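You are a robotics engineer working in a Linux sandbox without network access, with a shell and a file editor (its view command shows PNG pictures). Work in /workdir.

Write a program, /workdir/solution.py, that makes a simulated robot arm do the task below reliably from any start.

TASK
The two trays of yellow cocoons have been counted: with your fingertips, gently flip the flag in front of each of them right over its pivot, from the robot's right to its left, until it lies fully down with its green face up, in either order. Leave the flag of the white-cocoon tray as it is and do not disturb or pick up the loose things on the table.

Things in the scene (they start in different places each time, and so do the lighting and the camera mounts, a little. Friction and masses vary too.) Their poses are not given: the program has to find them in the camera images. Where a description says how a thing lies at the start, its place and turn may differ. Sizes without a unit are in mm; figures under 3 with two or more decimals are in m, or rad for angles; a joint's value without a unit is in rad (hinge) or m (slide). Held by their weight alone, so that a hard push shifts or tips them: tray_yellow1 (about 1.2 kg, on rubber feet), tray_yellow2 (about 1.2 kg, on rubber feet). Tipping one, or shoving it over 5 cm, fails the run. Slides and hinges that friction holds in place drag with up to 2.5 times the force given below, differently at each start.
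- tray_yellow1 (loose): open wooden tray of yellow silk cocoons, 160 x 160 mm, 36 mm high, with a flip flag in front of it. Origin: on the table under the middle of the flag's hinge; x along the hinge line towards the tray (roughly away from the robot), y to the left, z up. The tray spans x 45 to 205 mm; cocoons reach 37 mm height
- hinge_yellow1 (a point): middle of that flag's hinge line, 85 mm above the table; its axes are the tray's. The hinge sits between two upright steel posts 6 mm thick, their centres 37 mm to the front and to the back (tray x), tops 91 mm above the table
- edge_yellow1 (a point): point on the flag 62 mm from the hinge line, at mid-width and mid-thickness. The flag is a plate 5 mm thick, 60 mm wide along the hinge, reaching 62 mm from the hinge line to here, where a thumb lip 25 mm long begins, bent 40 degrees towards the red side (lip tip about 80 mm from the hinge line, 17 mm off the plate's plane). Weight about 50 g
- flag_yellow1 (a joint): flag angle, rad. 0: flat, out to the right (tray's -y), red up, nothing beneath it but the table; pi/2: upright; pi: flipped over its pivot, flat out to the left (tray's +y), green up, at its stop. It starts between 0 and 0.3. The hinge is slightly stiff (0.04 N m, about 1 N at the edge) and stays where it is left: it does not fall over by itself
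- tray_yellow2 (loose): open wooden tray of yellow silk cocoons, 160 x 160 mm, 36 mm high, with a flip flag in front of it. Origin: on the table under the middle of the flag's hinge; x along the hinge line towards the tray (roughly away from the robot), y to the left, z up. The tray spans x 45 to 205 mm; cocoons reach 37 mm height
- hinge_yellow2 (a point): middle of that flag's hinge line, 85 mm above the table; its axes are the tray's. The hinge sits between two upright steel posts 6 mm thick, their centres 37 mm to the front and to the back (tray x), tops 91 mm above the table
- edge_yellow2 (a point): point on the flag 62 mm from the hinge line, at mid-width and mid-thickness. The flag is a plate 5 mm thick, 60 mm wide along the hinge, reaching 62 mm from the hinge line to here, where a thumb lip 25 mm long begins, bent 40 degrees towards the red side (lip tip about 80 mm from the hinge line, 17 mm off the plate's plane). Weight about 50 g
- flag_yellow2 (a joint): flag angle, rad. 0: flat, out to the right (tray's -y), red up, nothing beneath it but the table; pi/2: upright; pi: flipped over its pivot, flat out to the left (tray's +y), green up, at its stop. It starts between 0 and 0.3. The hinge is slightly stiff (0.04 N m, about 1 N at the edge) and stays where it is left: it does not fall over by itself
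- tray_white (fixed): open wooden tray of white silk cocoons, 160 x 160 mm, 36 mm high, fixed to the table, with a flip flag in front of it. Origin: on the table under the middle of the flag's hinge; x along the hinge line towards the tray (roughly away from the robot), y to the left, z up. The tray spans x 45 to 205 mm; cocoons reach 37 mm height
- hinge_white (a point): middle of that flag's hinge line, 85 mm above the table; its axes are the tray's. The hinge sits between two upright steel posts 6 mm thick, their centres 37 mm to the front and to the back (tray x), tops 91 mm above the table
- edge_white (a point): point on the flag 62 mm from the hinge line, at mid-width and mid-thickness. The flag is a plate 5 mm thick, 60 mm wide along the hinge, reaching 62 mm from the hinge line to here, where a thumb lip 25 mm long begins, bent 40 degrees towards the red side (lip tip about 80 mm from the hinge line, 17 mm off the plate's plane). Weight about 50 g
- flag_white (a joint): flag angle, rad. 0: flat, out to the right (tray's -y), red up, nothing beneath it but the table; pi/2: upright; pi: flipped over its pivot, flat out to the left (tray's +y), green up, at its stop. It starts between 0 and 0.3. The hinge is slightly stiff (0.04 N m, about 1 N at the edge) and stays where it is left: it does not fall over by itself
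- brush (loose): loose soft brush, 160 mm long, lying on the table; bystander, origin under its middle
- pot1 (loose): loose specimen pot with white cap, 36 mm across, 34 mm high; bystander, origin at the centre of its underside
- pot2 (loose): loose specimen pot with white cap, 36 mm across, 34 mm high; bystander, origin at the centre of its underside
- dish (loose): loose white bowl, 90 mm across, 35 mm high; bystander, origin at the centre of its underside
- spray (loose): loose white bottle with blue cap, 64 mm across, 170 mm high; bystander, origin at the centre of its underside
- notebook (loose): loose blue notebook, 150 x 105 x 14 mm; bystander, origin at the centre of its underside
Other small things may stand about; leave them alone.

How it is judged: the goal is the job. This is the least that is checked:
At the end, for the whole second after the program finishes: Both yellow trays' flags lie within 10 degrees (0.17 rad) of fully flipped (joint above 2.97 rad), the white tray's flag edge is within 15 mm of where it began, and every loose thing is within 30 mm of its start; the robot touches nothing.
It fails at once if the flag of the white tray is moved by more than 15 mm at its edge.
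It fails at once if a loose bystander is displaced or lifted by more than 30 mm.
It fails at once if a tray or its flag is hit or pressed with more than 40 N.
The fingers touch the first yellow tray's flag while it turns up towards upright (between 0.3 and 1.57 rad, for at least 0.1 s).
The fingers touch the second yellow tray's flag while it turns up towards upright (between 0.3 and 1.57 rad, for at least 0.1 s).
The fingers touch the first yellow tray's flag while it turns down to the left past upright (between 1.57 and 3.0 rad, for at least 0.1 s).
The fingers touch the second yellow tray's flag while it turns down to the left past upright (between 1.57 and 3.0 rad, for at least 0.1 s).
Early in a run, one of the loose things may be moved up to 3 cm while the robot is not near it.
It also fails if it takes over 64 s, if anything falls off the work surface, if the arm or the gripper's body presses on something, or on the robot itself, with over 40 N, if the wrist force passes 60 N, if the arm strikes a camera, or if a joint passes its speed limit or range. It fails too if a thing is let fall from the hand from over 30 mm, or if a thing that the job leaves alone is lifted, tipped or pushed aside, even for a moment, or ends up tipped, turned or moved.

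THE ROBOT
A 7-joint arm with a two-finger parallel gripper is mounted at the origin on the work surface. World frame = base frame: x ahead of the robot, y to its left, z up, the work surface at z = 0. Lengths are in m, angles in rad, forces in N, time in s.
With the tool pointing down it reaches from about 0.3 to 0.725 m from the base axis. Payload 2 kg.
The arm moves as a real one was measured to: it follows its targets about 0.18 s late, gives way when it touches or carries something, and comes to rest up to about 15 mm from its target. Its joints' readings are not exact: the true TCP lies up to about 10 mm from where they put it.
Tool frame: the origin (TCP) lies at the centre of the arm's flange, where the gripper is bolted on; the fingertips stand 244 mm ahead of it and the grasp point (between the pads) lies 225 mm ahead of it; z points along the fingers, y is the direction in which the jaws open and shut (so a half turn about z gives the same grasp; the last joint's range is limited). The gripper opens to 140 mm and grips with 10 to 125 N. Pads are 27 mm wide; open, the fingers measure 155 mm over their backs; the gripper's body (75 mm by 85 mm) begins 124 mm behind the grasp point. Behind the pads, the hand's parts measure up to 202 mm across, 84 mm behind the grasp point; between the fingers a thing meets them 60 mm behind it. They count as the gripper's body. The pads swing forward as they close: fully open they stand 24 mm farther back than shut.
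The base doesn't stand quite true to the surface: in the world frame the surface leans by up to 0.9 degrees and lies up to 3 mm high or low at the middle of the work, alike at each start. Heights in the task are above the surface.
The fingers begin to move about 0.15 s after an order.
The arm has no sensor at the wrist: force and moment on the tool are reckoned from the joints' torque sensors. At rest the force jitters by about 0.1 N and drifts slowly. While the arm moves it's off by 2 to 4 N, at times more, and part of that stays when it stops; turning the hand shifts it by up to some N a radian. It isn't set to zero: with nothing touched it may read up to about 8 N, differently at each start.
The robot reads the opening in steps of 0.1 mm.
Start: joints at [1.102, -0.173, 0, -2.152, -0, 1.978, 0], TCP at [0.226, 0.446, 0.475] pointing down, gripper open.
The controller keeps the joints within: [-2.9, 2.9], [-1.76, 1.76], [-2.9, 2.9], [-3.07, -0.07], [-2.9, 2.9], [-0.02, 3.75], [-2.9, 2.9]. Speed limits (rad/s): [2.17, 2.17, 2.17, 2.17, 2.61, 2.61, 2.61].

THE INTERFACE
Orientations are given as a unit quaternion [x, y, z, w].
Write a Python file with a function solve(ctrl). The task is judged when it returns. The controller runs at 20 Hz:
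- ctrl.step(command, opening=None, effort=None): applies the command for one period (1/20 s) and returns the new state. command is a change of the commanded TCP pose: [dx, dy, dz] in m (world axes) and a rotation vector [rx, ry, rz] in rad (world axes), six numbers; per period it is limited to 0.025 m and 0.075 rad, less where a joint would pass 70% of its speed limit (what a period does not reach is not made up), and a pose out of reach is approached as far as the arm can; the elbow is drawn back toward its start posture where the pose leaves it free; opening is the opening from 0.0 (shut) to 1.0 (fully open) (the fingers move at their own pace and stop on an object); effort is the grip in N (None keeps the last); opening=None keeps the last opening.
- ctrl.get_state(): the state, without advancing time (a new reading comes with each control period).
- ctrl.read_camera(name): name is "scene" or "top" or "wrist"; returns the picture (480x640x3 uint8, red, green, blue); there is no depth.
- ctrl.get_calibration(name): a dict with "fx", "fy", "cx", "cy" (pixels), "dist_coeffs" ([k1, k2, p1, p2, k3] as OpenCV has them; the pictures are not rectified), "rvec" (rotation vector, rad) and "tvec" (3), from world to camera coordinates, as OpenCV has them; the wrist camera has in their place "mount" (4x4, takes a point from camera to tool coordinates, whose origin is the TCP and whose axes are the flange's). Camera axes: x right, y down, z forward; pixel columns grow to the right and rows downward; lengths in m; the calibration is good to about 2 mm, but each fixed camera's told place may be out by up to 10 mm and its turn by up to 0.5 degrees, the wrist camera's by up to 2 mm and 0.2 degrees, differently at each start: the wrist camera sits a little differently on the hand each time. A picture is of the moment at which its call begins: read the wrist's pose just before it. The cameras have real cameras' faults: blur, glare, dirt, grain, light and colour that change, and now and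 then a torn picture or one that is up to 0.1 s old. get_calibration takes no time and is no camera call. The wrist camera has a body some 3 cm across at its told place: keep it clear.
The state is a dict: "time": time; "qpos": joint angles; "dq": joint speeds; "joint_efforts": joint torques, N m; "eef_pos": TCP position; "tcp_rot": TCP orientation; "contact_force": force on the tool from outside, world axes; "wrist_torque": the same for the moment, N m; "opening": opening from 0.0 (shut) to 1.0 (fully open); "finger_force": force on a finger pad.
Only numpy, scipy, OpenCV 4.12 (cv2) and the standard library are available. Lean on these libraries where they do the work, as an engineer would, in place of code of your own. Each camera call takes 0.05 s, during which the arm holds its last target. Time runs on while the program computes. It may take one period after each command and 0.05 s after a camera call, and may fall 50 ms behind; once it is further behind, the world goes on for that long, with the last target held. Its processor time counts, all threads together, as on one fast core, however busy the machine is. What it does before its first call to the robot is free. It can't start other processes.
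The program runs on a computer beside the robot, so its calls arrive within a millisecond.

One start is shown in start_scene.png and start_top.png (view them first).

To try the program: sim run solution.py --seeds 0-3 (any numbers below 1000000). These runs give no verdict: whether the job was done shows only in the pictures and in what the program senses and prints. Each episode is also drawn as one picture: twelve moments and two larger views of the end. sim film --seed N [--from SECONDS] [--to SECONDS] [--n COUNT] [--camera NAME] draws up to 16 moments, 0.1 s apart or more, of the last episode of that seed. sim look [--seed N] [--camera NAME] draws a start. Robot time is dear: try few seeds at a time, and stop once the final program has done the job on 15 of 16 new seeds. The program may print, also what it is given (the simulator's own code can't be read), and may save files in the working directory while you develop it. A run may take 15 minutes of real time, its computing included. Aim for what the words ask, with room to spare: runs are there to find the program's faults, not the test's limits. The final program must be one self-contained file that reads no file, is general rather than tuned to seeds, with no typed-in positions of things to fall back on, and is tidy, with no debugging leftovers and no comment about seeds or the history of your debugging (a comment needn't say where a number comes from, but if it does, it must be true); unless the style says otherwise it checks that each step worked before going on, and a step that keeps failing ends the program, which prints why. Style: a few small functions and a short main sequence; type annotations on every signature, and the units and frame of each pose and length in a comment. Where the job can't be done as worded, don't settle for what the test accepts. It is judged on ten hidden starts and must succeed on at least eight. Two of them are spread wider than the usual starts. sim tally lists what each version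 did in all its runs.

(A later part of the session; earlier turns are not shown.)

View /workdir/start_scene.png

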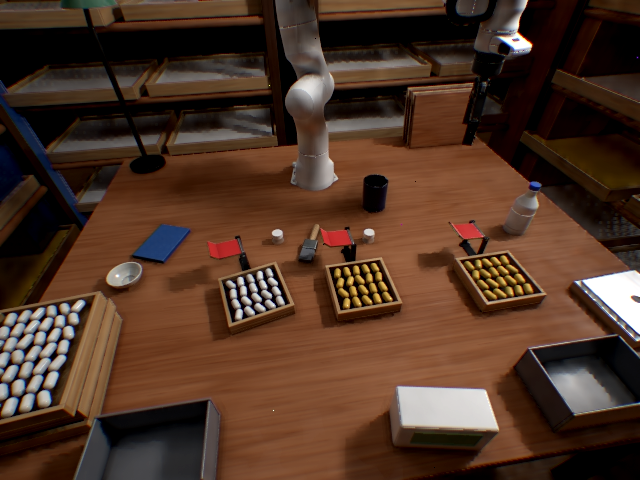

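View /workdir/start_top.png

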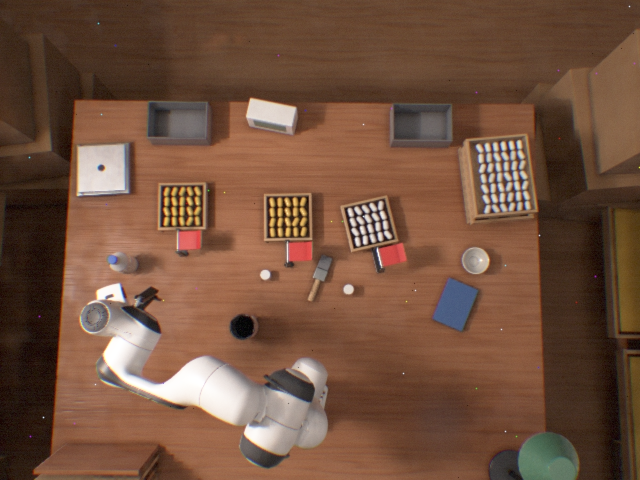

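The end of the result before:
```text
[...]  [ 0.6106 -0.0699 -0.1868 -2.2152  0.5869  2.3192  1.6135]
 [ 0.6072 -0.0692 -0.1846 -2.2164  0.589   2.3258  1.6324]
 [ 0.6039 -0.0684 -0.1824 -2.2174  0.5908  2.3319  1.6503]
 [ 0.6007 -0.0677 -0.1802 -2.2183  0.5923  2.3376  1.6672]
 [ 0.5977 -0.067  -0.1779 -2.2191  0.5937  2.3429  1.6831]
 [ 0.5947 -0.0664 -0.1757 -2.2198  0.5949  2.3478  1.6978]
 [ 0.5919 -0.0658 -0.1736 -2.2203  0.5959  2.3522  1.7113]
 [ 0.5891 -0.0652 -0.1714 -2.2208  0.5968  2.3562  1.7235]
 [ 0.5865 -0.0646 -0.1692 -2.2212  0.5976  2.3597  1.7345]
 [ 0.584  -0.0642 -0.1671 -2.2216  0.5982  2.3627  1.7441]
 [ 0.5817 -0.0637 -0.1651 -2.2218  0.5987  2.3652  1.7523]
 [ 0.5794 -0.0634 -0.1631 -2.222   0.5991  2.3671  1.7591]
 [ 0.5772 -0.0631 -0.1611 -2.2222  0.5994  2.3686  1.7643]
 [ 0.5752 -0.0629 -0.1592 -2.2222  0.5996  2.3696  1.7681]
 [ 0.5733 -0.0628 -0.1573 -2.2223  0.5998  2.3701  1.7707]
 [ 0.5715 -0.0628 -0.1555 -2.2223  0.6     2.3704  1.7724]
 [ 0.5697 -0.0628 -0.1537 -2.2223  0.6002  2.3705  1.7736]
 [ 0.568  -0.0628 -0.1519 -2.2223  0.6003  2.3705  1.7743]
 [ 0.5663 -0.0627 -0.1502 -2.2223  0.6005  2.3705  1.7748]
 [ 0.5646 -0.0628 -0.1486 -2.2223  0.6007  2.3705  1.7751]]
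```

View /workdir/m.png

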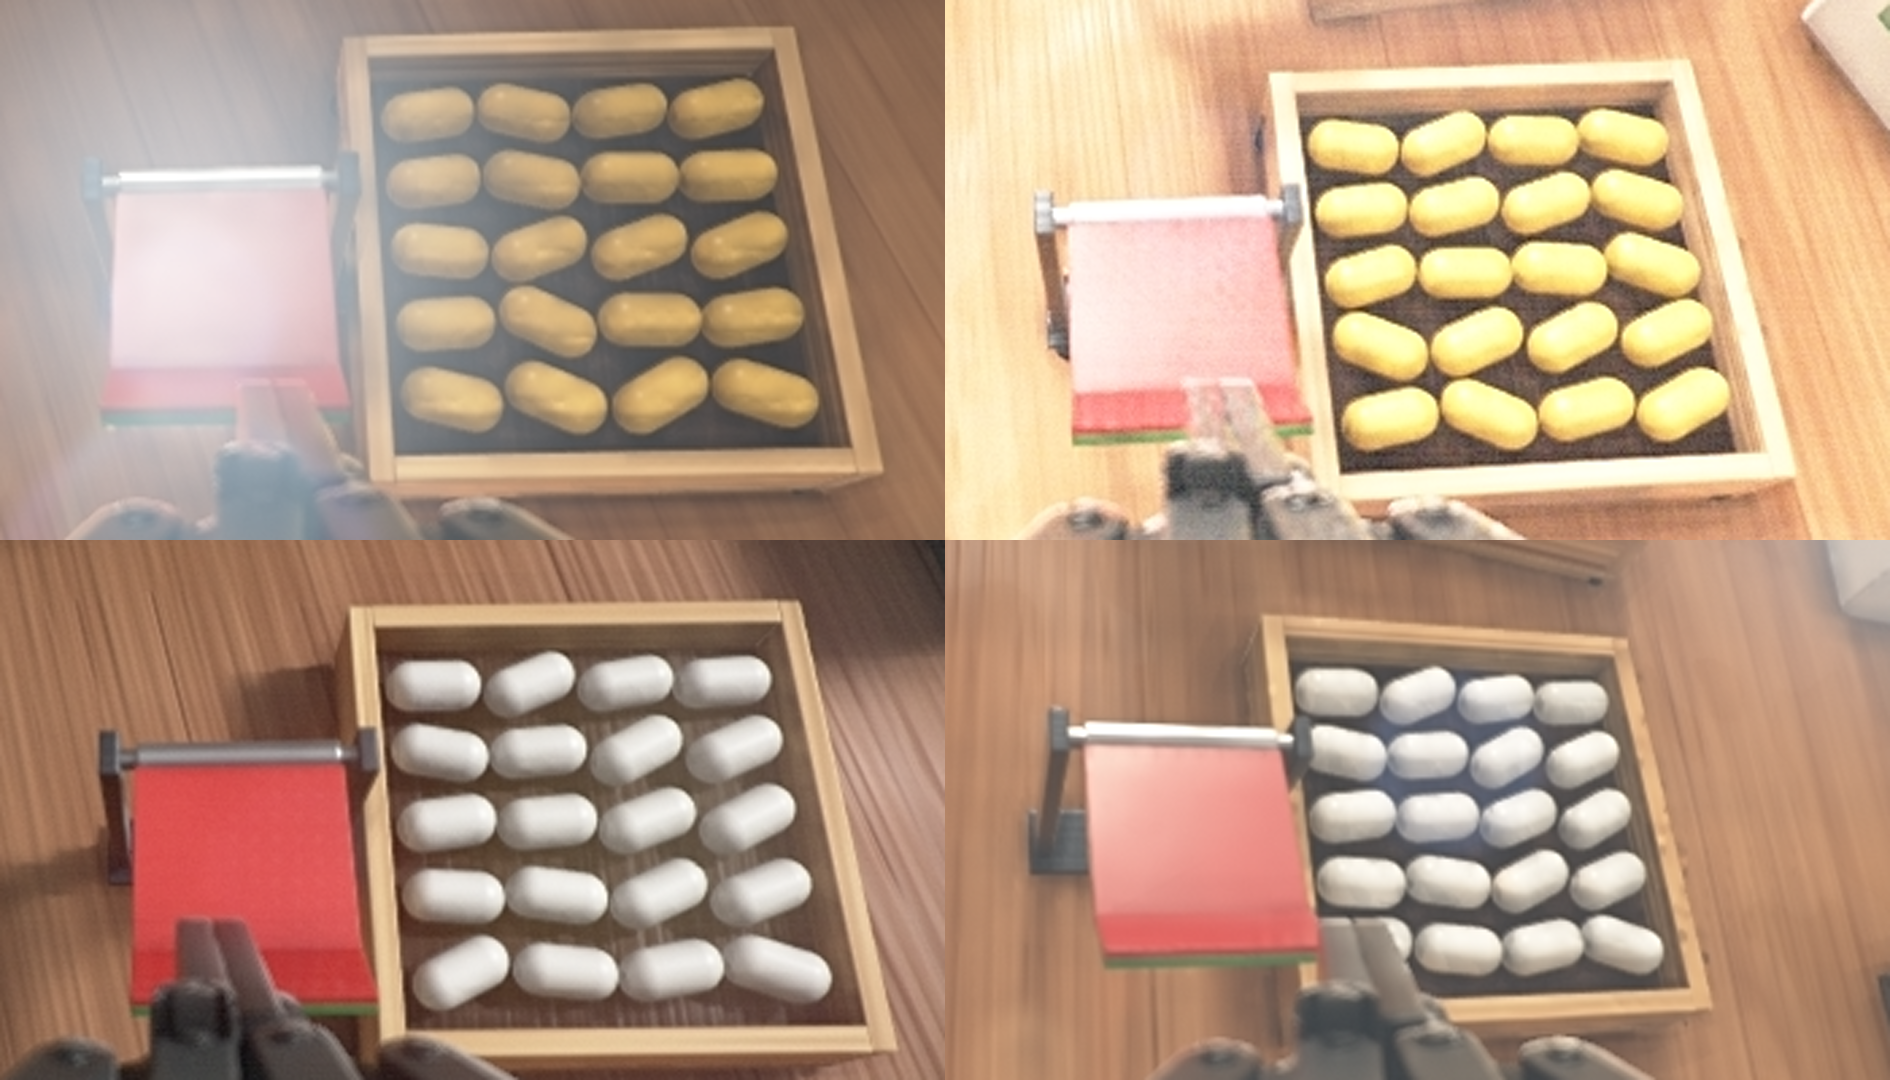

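```bash
cd /workdir; cat > solution.py <<'E'
"""Flip the flags of the two yellow-cocoon trays with the shut fingertips.

A fixed camera finds the trays, and the wrist camera measures each yellow one by its rim. The
hand leans to the right, slips its fingertips under the thumb lip, follows the flag round its
hinge and presses it lightly onto its stop. The wrist camera then checks the flag's angle.

Units are m, rad, N and s. Frames:
  world  the robot's base: x ahead, y left, z up
  tray   origin in the middle of the flag's hinge line; x along it to the tray, y left, z up
  flag   the tray frame turned with the flag: the plate lies along -y, its red side is +z
  tip    the tool frame, moved from the flange to the middle of the shut fingertips
"""
from collections import deque
from collections.abc import Iterable
from typing import Any, NamedTuple

import cv2
import numpy as np
from scipy import ndimage, optimize
from scipy.spatial.transform import RigidTransform as Pose
from scipy.spatial.transform import Rotation

Array = np.ndarray

# Tray and flag
HINGE_HEIGHT = 0.085                             # m above the table
RIM_CENTRE = np.array([0.125, 0.0, -0.049])      # m, tray frame: middle of the rim's top
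RIM_HALF, RIM_WIDTH = 0.080, 0.008               # m
FLAG_HALF_WIDTH, FLAG_HALF_THICK = 0.030, 0.0025  # m
LIP_BEND, LIP_LENGTH = np.radians(40), 0.025     # rad, m
KNEE = np.array([0.0, -0.062, 0.0])              # m, flag frame: where the lip begins
LIP_WAY = np.array([0.0, -np.cos(LIP_BEND), np.sin(LIP_BEND)])  # flag frame: knee to lip tip
FLIPPED = 3.04                                   # rad: a flag seen beyond this is down

# Robot
PERIOD = 0.05                                    # s
LAG = 4                                          # periods by which the arm follows its target
TIP_IN_TOOL = Pose.from_translation([0.0, 0.0, 0.244])  # m, tool frame
PAD_HALF_WIDTH = 0.0135                          # m, along tip x
HAND_DOWN = Rotation.from_matrix([[0, -1, 0], [-1, 0, 0], [0, 0, -1]])  # tray frame, camera left
SHOULDER = np.array([0.0, 0.0, 0.333])           # m, world
WRIST_BACK, WRIST_ASIDE = 0.351, 0.088           # m, from the tip to the wrist's centre
EASY_REACH = (0.27, 0.68)                        # m, shoulder to wrist, clear of the elbow's limits

# Motion
TRAVEL_HEIGHT = 0.21                             # m, tip above the table: clears the bottle
FLIP_RATE = 0.5                                  # rad/s, of the flag
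END_TILT = np.radians(-5)                        # rad, the hand's tilt once the flag is down
FORCE_LIMIT, PRESS_FORCE = 12.0, 4.0             # N, changes of the force reading
LAST_START = 46.0                                # s: a flip begun later would not end in time


class StepFailed(Exception):
    """A step did not work; the message says why."""


class View(NamedTuple):
    """A picture with its camera's model."""

    image: Array       # red, green, blue as float32
    matrix: Array      # pixels
    distortion: Array
    camera: Pose       # world to camera, m

    def project(self, points: Array) -> Array:
        """Pixels (column, row) of points (m, world), in the same arrangement."""
        pixels, _ = cv2.projectPoints(points.reshape(-1, 3), self.camera.rotation.as_rotvec(),
                                      self.camera.translation, self.matrix, self.distortion)
        return pixels.reshape(*points.shape[:-1], 2)

    def colours(self, points: Array) -> Array:
        """Colours seen at a two-dimensional arrangement of points (m, world)."""
        return cv2.remap(self.image, self.project(points).astype(np.float32), None,
                         cv2.INTER_LINEAR, borderMode=cv2.BORDER_REPLICATE)


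class Stance(NamedTuple):
    """How the hand is held over a tray (rad)."""

    tilt: float  # about tray x: the flange leans to the right
    lean: float  # about tray y: the flange leans towards the robot
    spin: float  # about the fingers: keeps the last joint off its limit


def place(pose: Pose, points: Array) -> Array:
    """Any arrangement of points (m) taken from a pose's own frame to its parent frame."""
    return pose.apply(points.reshape(-1, 3)).reshape(points.shape)


def grid(xs: Array, ys: Array, z: float) -> Array:
    """A level grid of points (m), x down the rows and y along the columns."""
    return np.stack(np.broadcast_arrays(xs[:, None], ys[None, :], z), axis=-1)


def about(axis: str, angle: float) -> Pose:
    """A pure turn (rad) about an axis."""
    return Pose.from_rotation(Rotation.from_euler(axis, angle))


def take_view(ctrl: Any, name: str, shots: int = 3) -> View:
    """The median of a few pictures, which removes grain and tears; the arm must be at rest."""
    cal, state = ctrl.get_calibration(name), ctrl.get_state()
    if name == "wrist":
        camera = (flange_pose(state) * Pose.from_matrix(cal["mount"])).inv()
    else:
        camera = Pose.from_components(cal["tvec"], Rotation.from_rotvec(cal["rvec"]))
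    image = np.sort([ctrl.read_camera(name) for _ in range(shots)], axis=0)[shots // 2]
    matrix = np.array([[cal["fx"], 0, cal["cx"]], [0, cal["fy"], cal["cy"]], [0, 0, 1]])
    return View(image.astype(np.float32), matrix, np.asarray(cal["dist_coeffs"]), camera)


# ---------------------------------------------------------------- finding the trays

def redness(colours: Array) -> Array:
    """High on the red face, even a pale one; low on wood, yellow, grey and blue."""
    red, green, blue = np.moveaxis(colours, -1, 0)
    return np.minimum(red - 2 * green + blue, 2 * (red - green))


def red_spots(view: View) -> Array:
    """Middles (m, world) of the most flag-like red patches within the arm's reach."""
    points = grid(np.arange(0.25, 0.85, 0.003), np.arange(-0.6, 0.6, 0.003), HINGE_HEIGHT + 0.01)
    red = redness(view.colours(points))
    score = cv2.GaussianBlur(cv2.blur(red, (21, 17)) - cv2.blur(red, (51, 51)), (0, 0), 2)
    peaks = (score == ndimage.maximum_filter(score, 31)) & (score > 8)
    return points[peaks][np.argsort(-score[peaks])[:6]]


def tray_behind(view: View, spot: Array) -> tuple[float, float, Pose]:
    """The best tray for a flag seen at spot (m, world): texture, yellowness, pose (world)."""
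    inside = np.linspace(-0.069, 0.069, 47)      # m
    floor = grid(inside, inside, -0.006) + RIM_CENTRE  # m, tray frame
    from_flag = Pose.from_translation([0.0, 0.04, -0.01])  # m: tray origin from the flag's middle
    found = []
    for yaw in np.radians(np.arange(-54, 55, 3)):
        tray = Pose.from_translation(spot) * about("z", yaw) * from_flag
        colours = view.colours(place(tray, floor))
        light = np.log(cv2.GaussianBlur(colours.mean(axis=2), (0, 0), 0.7) + 20)
        gaps = np.sqrt(cv2.blur(cv2.morphologyEx(light, cv2.MORPH_BLACKHAT, np.ones((9, 9))),
                                (5, 5)).clip(0))
        _, green, blue = colours[light >= np.median(light)].T
        found.append((gaps.mean() - gaps.std(), np.median((green - blue) / (green + 20)), tray))
    return max(found, key=lambda entry: entry[0])


def find_yellow_trays(ctrl: Any) -> list[Pose]:
    """Rough poses (world) of the yellow trays, the left one first."""
    for name in ("top", "scene") * 2:
        view = take_view(ctrl, name)
        found = sorted((tray_behind(view, spot) for spot in red_spots(view)), key=lambda t: -t[0])
        trays = sorted((t for t in found[:3] if t[0] > 0.18), key=lambda t: t[1])
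        if len(trays) == 3 and trays[1][1] - trays[0][1] > 0.08:
            return sorted((t[2] for t in trays[1:]), key=lambda tray: -tray.translation[1])
    raise StepFailed("the fixed cameras do not show one white and two yellow trays with flags")


# ---------------------------------------------------------------- measuring a tray and its flag

def search_rim(view: View, guess: Pose) -> Pose:
    """The tray pose (world) within 6 cm and 15 degrees of guess whose rim shows brightest."""
    cell, slack = 0.002, 30                      # m; cells
    steps = np.arange(-44 - slack, 45 + slack) * cell
    from_rim = np.abs(grid(steps, steps, 0.0)).max(axis=2) - (RIM_HALF - RIM_WIDTH / 2)
    template = np.cos(np.pi * from_rim / RIM_WIDTH) * (np.abs(from_rim) < 1.5 * RIM_WIDTH)
    template = np.where(template < 0, template / 2, template)[slack:-slack, slack:-slack]
    found = []
    for yaw in np.radians(np.arange(-15, 16, 3)):
        centre = guess * Pose.from_translation(RIM_CENTRE) * about("z", yaw)
        light = np.log(view.colours(place(centre, grid(steps, steps, 0.0)))[..., 1] + 20)
        ridges = np.tanh((light - cv2.GaussianBlur(light, (0, 0), 4)) / 0.05)
        match = cv2.matchTemplate(ridges, template.astype(np.float32), cv2.TM_CCORR)
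        _, score, _, (column, row) = cv2.minMaxLoc(match)
        shift = np.array([row - slack, column - slack, 0]) * cell
        found.append((score, centre * Pose.from_translation(shift - RIM_CENTRE)))
    return max(found, key=lambda entry: entry[0])[1]


def rim_edges() -> tuple[Array, Array]:
    """Points (m, tray frame) on the two edges of the rim's top, and directions onto the wood."""
    points, onto = [], []
    for quarter in range(4):
        side = about("z", quarter * np.pi / 2)
        for half, way in ((RIM_HALF, -1.0), (RIM_HALF - RIM_WIDTH, 1.0)):
            line = grid(np.array([half]), np.linspace(-0.066, 0.066, 23), 0.0)[0]
            points.append(side.apply(line) + RIM_CENTRE)
            onto.append(side.apply(np.tile([way, 0.0, 0.0], (len(line), 1))))
    return np.vstack(points), np.vstack(onto)


def snap_to_rim(view: View, tray: Pose, span: float) -> tuple[Pose, float]:
    """Fit the tray pose (world) to edges within span (m); also gives the share that agree."""
    points, onto = rim_edges()
    offsets = np.arange(-span, span, 0.00025)    # m
    profiles = view.colours(place(tray, points[:, None] + offsets[:, None] * onto[:, None]))
    rise = ndimage.gaussian_filter1d(profiles[..., 1], 3, axis=1, order=1, mode="nearest")
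    seen = view.project(tray.apply(points + offsets[rise.argmax(axis=1), None] * onto))
    along = view.project(tray.apply(points + 0.001 * np.cross(onto, [0, 0, 1])))
    along -= view.project(tray.apply(points))
    normals = along[:, ::-1] * [1, -1] / np.linalg.norm(along, axis=1, keepdims=True)

    def misfit(change: Array) -> Array:
        """Pixels by which each edge is missed, then a pull towards a level tray."""
        moved = tray * Pose.from_exp_coords(change)
        missed = ((view.project(moved.apply(points)) - seen) * normals).sum(axis=1)
        return np.r_[missed, np.tile(moved.rotation.apply([0, 0, 1])[:2] / 0.03, 4)]

    fit = optimize.least_squares(misfit, np.zeros(6), loss="cauchy", f_scale=0.7, x_scale=0.01,
                                 max_nfev=12)
    return tray * Pose.from_exp_coords(fit.x), np.mean(np.abs(fit.fun[:len(points)]) < 1.0)


def measure_tray(ctrl: Any, guess: Pose) -> tuple[Pose, View]:
    """The tray's pose (world) as the wrist camera sees it, and the view it was seen in."""
    for _ in range(3):
        view = take_view(ctrl, "wrist")
        tray = search_rim(view, guess)
        for span in (0.007, 0.004, 0.003):
            tray, agreeing = snap_to_rim(view, tray, span)
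        if agreeing > 0.45 and abs(tray.translation[2] - HINGE_HEIGHT) < 0.025:
            return tray, view
    raise StepFailed(f"the wrist camera cannot make out the tray near {guess.translation.round(2)}")


def flag_layers() -> Array:
    """Corners (m, flag frame) of the plate's and the lip's red layer, then of their green one."""
    layers = []
    for thick in (FLAG_HALF_THICK, -FLAG_HALF_THICK):
        for ends in ((0.08 * KNEE, KNEE), (KNEE, KNEE + LIP_LENGTH * LIP_WAY)):
            out = np.cross(ends[1] - ends[0], [1, 0, 0])
            layers.append([end + depth * out / np.linalg.norm(out) + [x, 0, 0] for end in ends
                           for depth in (0, thick) for x in (-FLAG_HALF_WIDTH, FLAG_HALF_WIDTH)])
    return np.array(layers)


def flag_angle(view: View, tray: Pose) -> float:
    """The angle (rad) at which a drawing of the flag best covers the red and the green seen."""
    red, green, blue = np.moveaxis(view.image, -1, 0)
    evidence = (np.tanh((redness(view.image) - np.median(redness(view.image)) - 30) / 20),
                np.tanh((green - np.maximum(red, blue) + 15) / 20))
    eye, layers = view.camera.inv().translation, flag_layers()  # m, world; m, flag frame
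    angles, scores = np.arange(-0.1, 3.3, 0.015), []
    for angle in angles:
        corners = place(tray * about("x", -angle), layers)
        pixels = np.round(view.project(corners) * 16).astype(np.int32)
        drawing = np.zeros(red.shape, np.uint8)
        for layer in np.argsort(-np.linalg.norm(corners.mean(axis=1) - eye, axis=1)):
            cv2.fillConvexPoly(drawing, cv2.convexHull(pixels[layer]), 1 + int(layer) // 2, shift=4)
        scores.append(evidence[0][drawing == 1].sum() + evidence[1][drawing == 2].sum())
    return float(angles[np.argmax(scores)])


# ---------------------------------------------------------------- moving the arm

def flange_pose(state: dict[str, Any]) -> Pose:
    """The tool frame (world) as the joints report it."""
    return Pose.from_components(state["eef_pos"], Rotation.from_quat(state["tcp_rot"]))


def ease(duration: float) -> Array:
    """Shares of the way, one for each period, that start and end at rest (duration in s)."""
    return (1 - np.cos(np.linspace(0, np.pi, int(duration / PERIOD) + 1)[1:])) / 2


class Arm:
    """Steers the shut fingertips, with feedback against the sag and friction of the joints."""

    def __init__(self, ctrl: Any) -> None:
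        self.ctrl = ctrl
        self.goals = deque([self.tip()] * LAG, maxlen=LAG)  # recent tip goals, world
        self.error = np.zeros(3)                 # m, world: where the tip is due, less where it is
        self.forces = deque([ctrl.get_state()["contact_force"]], maxlen=4)  # N, world

    def tip(self) -> Pose:
        """The tip frame (world) as the joints report it."""
        return flange_pose(self.ctrl.get_state()) * TIP_IN_TOOL

    def step(self, goal: Pose) -> None:
        """One period towards a tip pose (world), with a proportional-integral correction."""
        tip, due, last = self.tip(), self.goals[0], self.goals[-1]
        error = due.translation - tip.translation
        shift = goal.translation - last.translation + (error - self.error) + 0.18 * error
        turn = ((goal.rotation * last.rotation.inv()).as_rotvec()
                + 0.03 * (due.rotation * tip.rotation.inv()).as_rotvec())
        shift -= np.cross(turn, goal.rotation.apply(TIP_IN_TOOL.translation))
        self.forces.append(self.ctrl.step(np.r_[shift, turn], 0.0, 20.0)["contact_force"])
        self.goals.append(goal)
        self.error = error

    def follow(self, goals: Iterable[Pose], limit: float = FORCE_LIMIT) -> bool:
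        """Pass through tip poses (world); False if the force changed by over limit (N) first."""
        before = np.mean(self.forces, axis=0)
        for goal in goals:
            self.step(goal)
            if np.linalg.norm(np.mean(self.forces, axis=0) - before) > limit:
                self.goals.extend([self.tip()] * LAG)
                return False
        return True

    def move(self, goal: Pose, speed: float, limit: float = 2 * FORCE_LIMIT) -> None:
        """Go straight to a tip pose (world) at a mean speed (m/s)."""
        start = self.goals[-1]
        shift = goal.translation - start.translation
        turn = (goal.rotation * start.rotation.inv()).as_rotvec()
        duration = max(0.5, np.linalg.norm(shift) / speed, np.linalg.norm(turn) / 0.7)
        line = (Pose.from_components(start.translation + share * shift,
                                     Rotation.from_rotvec(share * turn) * start.rotation)
                for share in ease(duration))
        if not self.follow(line, limit):
            raise StepFailed(f"the hand met something on its way to {goal.translation.round(3)}")

    def settle(self) -> None:
        """Hold the last goal until the tip rests on it."""
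        errors = deque([np.inf] * 4, maxlen=4)   # m
        for _ in range(30):
            self.step(self.goals[-1])
            errors.append(np.linalg.norm(self.error))
            if max(errors) < 0.002:
                return
        if errors[-1] > 0.01:
            raise StepFailed(f"the hand cannot reach {self.goals[-1].translation.round(3)}")


# ---------------------------------------------------------------- flipping a flag

def hand_turn(stance: Stance) -> Rotation:
    """The tip frame's orientation in the tray frame."""
    return Rotation.from_euler("XYZ", [stance.tilt, -stance.lean, stance.spin]) * HAND_DOWN


def lookout(stance: Stance) -> Pose:
    """A tip pose (tray frame) at travel height from which the camera sees tray and flag."""
    return Pose.from_components([0.0, -0.085, TRAVEL_HEIGHT - HINGE_HEIGHT],
                                hand_turn(stance._replace(tilt=np.radians(10))))


def push_pose(stance: Stance, angle: float, back: float = 0.0, up: float = 0.0) -> Pose:
    """The tip pose (tray frame) that holds the flag at angle (rad), or one drawn off from it,
    back to the right and up along the fingers (m).

    The fingers' left side lifts the lip's tip until the lip lies flat on it; from there their
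    left corner rides on the flag's knee. Neither contact has to slide, so neither can jam.
    """
    tilt = np.interp(angle, [1.0, np.pi], [stance.tilt, END_TILT])
    _, left, upward = about("x", tilt).rotation.as_matrix().T
    flag = about("x", -angle)
    corner = flag.apply(KNEE + [0.0, -0.001, -FLAG_HALF_THICK])
    if angle < np.pi / 2 - LIP_BEND - tilt:
        corner += LIP_LENGTH * (flag.apply(LIP_WAY) - upward)
    return Pose.from_components(corner - (PAD_HALF_WIDTH + back) * left + up * upward,
                                hand_turn(stance._replace(tilt=tilt)))


def reach(tip: Pose) -> float:
    """The distance (m) from the shoulder to the wrist's centre for a tip pose (world)."""
    fingers = tip.rotation.apply([0, 0, 1])
    arm = tip.translation - WRIST_BACK * fingers - SHOULDER
    aside = arm - (arm @ fingers) * fingers
    return np.linalg.norm(arm - WRIST_ASIDE * aside / np.linalg.norm(aside))


def choose_stance(tray: Pose) -> Stance:
    """The stance with the most tilt and least lean that the arm reaches with ease."""
    x, y, _ = tray.inv().translation             # m, tray frame: the robot's base
    spin = max(0.0, np.arctan2(-y, -x) - 0.8)

    def cost(stance: Stance) -> float:
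        """Rad given away in tilt and lean, with a heavy charge for straining the reach."""
        reaches = np.array([reach(tray * pose) for pose in (
            lookout(stance), push_pose(stance, 0.0, 0.014, 0.05), push_pose(stance, np.pi))])
        strain = np.abs(reaches - reaches.clip(*EASY_REACH)).max()
        return 0.7 * stance.lean - stance.tilt + 30 * strain

    return min((Stance(np.radians(tilt), np.radians(lean), spin)
                for tilt in range(5, 31, 5) for lean in range(0, 31, 5)), key=cost)


def look(arm: Arm, tray: Pose, tip: Pose, speed: float) -> tuple[Pose, View]:
    """Move to a tip pose (tray frame) at speed (m/s) and measure the tray (world) afresh."""
    arm.move(tray * tip, speed)
    arm.settle()
    return measure_tray(arm.ctrl, tray)


def swing(arm: Arm, tray: Pose, stance: Stance, start: float) -> None:
    """Push the flag from start (rad) onto its stop and lift clear; gives up if it is blocked."""
    clear, near = 0.014, np.pi - 0.12            # m beside the flag; rad where pressing begins
    arm.move(tray * push_pose(stance, start, clear, 0.05), 0.1)
    arm.move(tray * push_pose(stance, start, clear), 0.04, FORCE_LIMIT)
    arm.settle()
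    shares = ease((near - start) / FLIP_RATE + 0.5)
    arc = (tray * push_pose(stance, start + share * (near - start), clear * max(0, 1 - 20 * share))
           for share in shares)
    if arm.follow(arc):
        depths = np.r_[np.arange(0.0, 0.013, 0.0005), [0.013] * LAG]  # m
        arm.follow((tray * push_pose(stance, near, 0.0, -depth) for depth in depths), PRESS_FORCE)
    else:
        print("The flag resisted; drawing back.")
    arm.move(arm.goals[-1] * Pose.from_translation([0.008, 0.0, -0.02]), 0.04)
    lift = TRAVEL_HEIGHT - arm.goals[-1].translation[2]
    arm.move(Pose.from_translation([0.0, 0.0, lift]) * arm.goals[-1], 0.12)


def flip_flag(arm: Arm, tray: Pose) -> None:
    """Flip the flag of the tray at a rough pose (world), again if it is not seen to be down."""
    stance = choose_stance(tray)
    tray, _ = look(arm, tray, lookout(stance), 0.2)
    angle = 0.0
    for _ in range(3):
        if arm.ctrl.get_state()["time"] > LAST_START:
            raise StepFailed("there is no time left for another flip")
        stance = choose_stance(tray)
        tray, _ = look(arm, tray, push_pose(stance, 0.0, 0.018, 0.05), 0.1)
        swing(arm, tray, stance, max(0.0, angle - 0.3))
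        tray, view = look(arm, tray, lookout(stance), 0.15)
        angle = flag_angle(view, tray)
        print(f"Flag at {tray.translation[:2].round(2)} m seen at {angle:.2f} rad.")
        if angle > FLIPPED:
            return
    raise StepFailed("the flag is not down after three tries")


def solve(ctrl: Any) -> None:
    """Flip the left flag first, so that no flipped flag lies in the way of the fingers."""
    try:
        trays = find_yellow_trays(ctrl)
        arm = Arm(ctrl)
        for tray in trays:
            flip_flag(arm, tray)
        print("Both yellow trays' flags are flipped.")
    except StepFailed as reason:
        print(f"Stopped: {reason}.")
E
cat > t1.py <<'E'
import pickle,glob,time,cv2,numpy as np
import solution as S
from solution import *
np.set_printoptions(precision=1,suppress=True,linewidth=170)
class Fake:
    def __init__(s,cal,st,img): s.c,s.s,s.i=cal,st,img
    def get_calibration(s,n): return s.c
    def get_state(s): return s.s
    def read_camera(s,n): return s.i
def draw(view,tray,ang):
    im=cv2.resize(view.image.astype(np.uint8)[...,::-1],None,fx=2,fy=2,interpolation=cv2.INTER_CUBIC)
    for p in view.project(tray.apply(rim_edges()[0])): cv2.circle(im,tuple(np.round((p*2+.5)*16).astype(int)),16,(255,0,0),-1,cv2.LINE_AA,4)
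    for l in view.project(place(tray*about('x',-ang),flag_layers()))[(0 if ang<1.5 else 2):][:2]:
        cv2.polylines(im,[cv2.convexHull(np.round((l*2+.5)*16).astype(np.int32))],True,(255,255,0),1,cv2.LINE_AA,4)
    return im
if __name__=='__main__':
  rng=np.random.default_rng(0);O=[]
  for f in sorted(glob.glob('data/hover*')):
    d=pickle.load(open(f,'rb'))
    for c,y,st,img in d['V'][1::2]:
        g=Pose.from_translation([*c,.085])*about('z',y);fk=Fake(d['cal'],st,img);R=[]
        for k in range(5):
            gg=g*Pose.from_translation(rng.uniform(-1,1,3)*[.025,.025,.01])*about('z',rng.uniform(-.12,.12)) if k else g
            t0=time.process_time()
            try: t,v=measure_tray(fk,gg)
            except StepFailed as e: print('FAIL');continue
            R.append(np.r_[(t.translation-g.translation)*1000,np.degrees((g.rotation.inv()*t.rotation).as_rotvec())])
        t1=time.process_time();a=flag_angle(v,t)
        print(R[0],np.ptp(R,axis=0),snap_to_rim(v,t,.003)[1],a,t1-t0,time.process_time()-t1)
        O.append(draw(v,t,a)[200:650,500:1220][:,:640])
  cv2.imwrite('m.png',np.vstack([np.hstack(O[3*r:3*r+3]) for r in range(3)]))
E
OMP_NUM_THREADS=1 python3 t1.py
```

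View /workdir/m.png

```text
Traceback (most recent call last):
  File "/workdir/t1.py", line 25, in <module>
    try: t,v=measure_tray(fk,gg)
             ~~~~~~~~~~~~^^^^^^^
  File "/workdir/solution.py", line 216, in measure_tray
    tray = search_rim(view, guess)
  File "/workdir/solution.py", line 169, in search_rim
    light = np.log(view.colours(place(centre, grid(steps, steps, 0.0)))[..., 1] + 20)
                   ~~~~~~~~~~~~^^^^^^^^^^^^^^^^^^^^^^^^^^^^^^^^^^^^^^^^
  File "/workdir/solution.py", line 73, in colours
    return cv2.remap(self.image, self.project(points).astype(np.float32), None,
                                 ~~~~~~~~~~~~^^^^^^^^
  File "/workdir/solution.py", line 67, in project
    pixels, _ = cv2.projectPoints(points.reshape(-1, 3), self.camera.rotation.as_rotvec(),
                ~~~~~~~~~~~~~~~~~^^^^^^^^^^^^^^^^^^^^^^^^^^^^^^^^^^^^^^^^^^^^^^^^^^^^^^^^^
cv2.error: OpenCV(4.12.0) /io/opencv/modules/calib3d/src/calibration_base.cpp:1490: error: (-215:Assertion failed) npoints >= 0 && (depth == CV_32F || depth == CV_64F) in function 'projectPoints'
```

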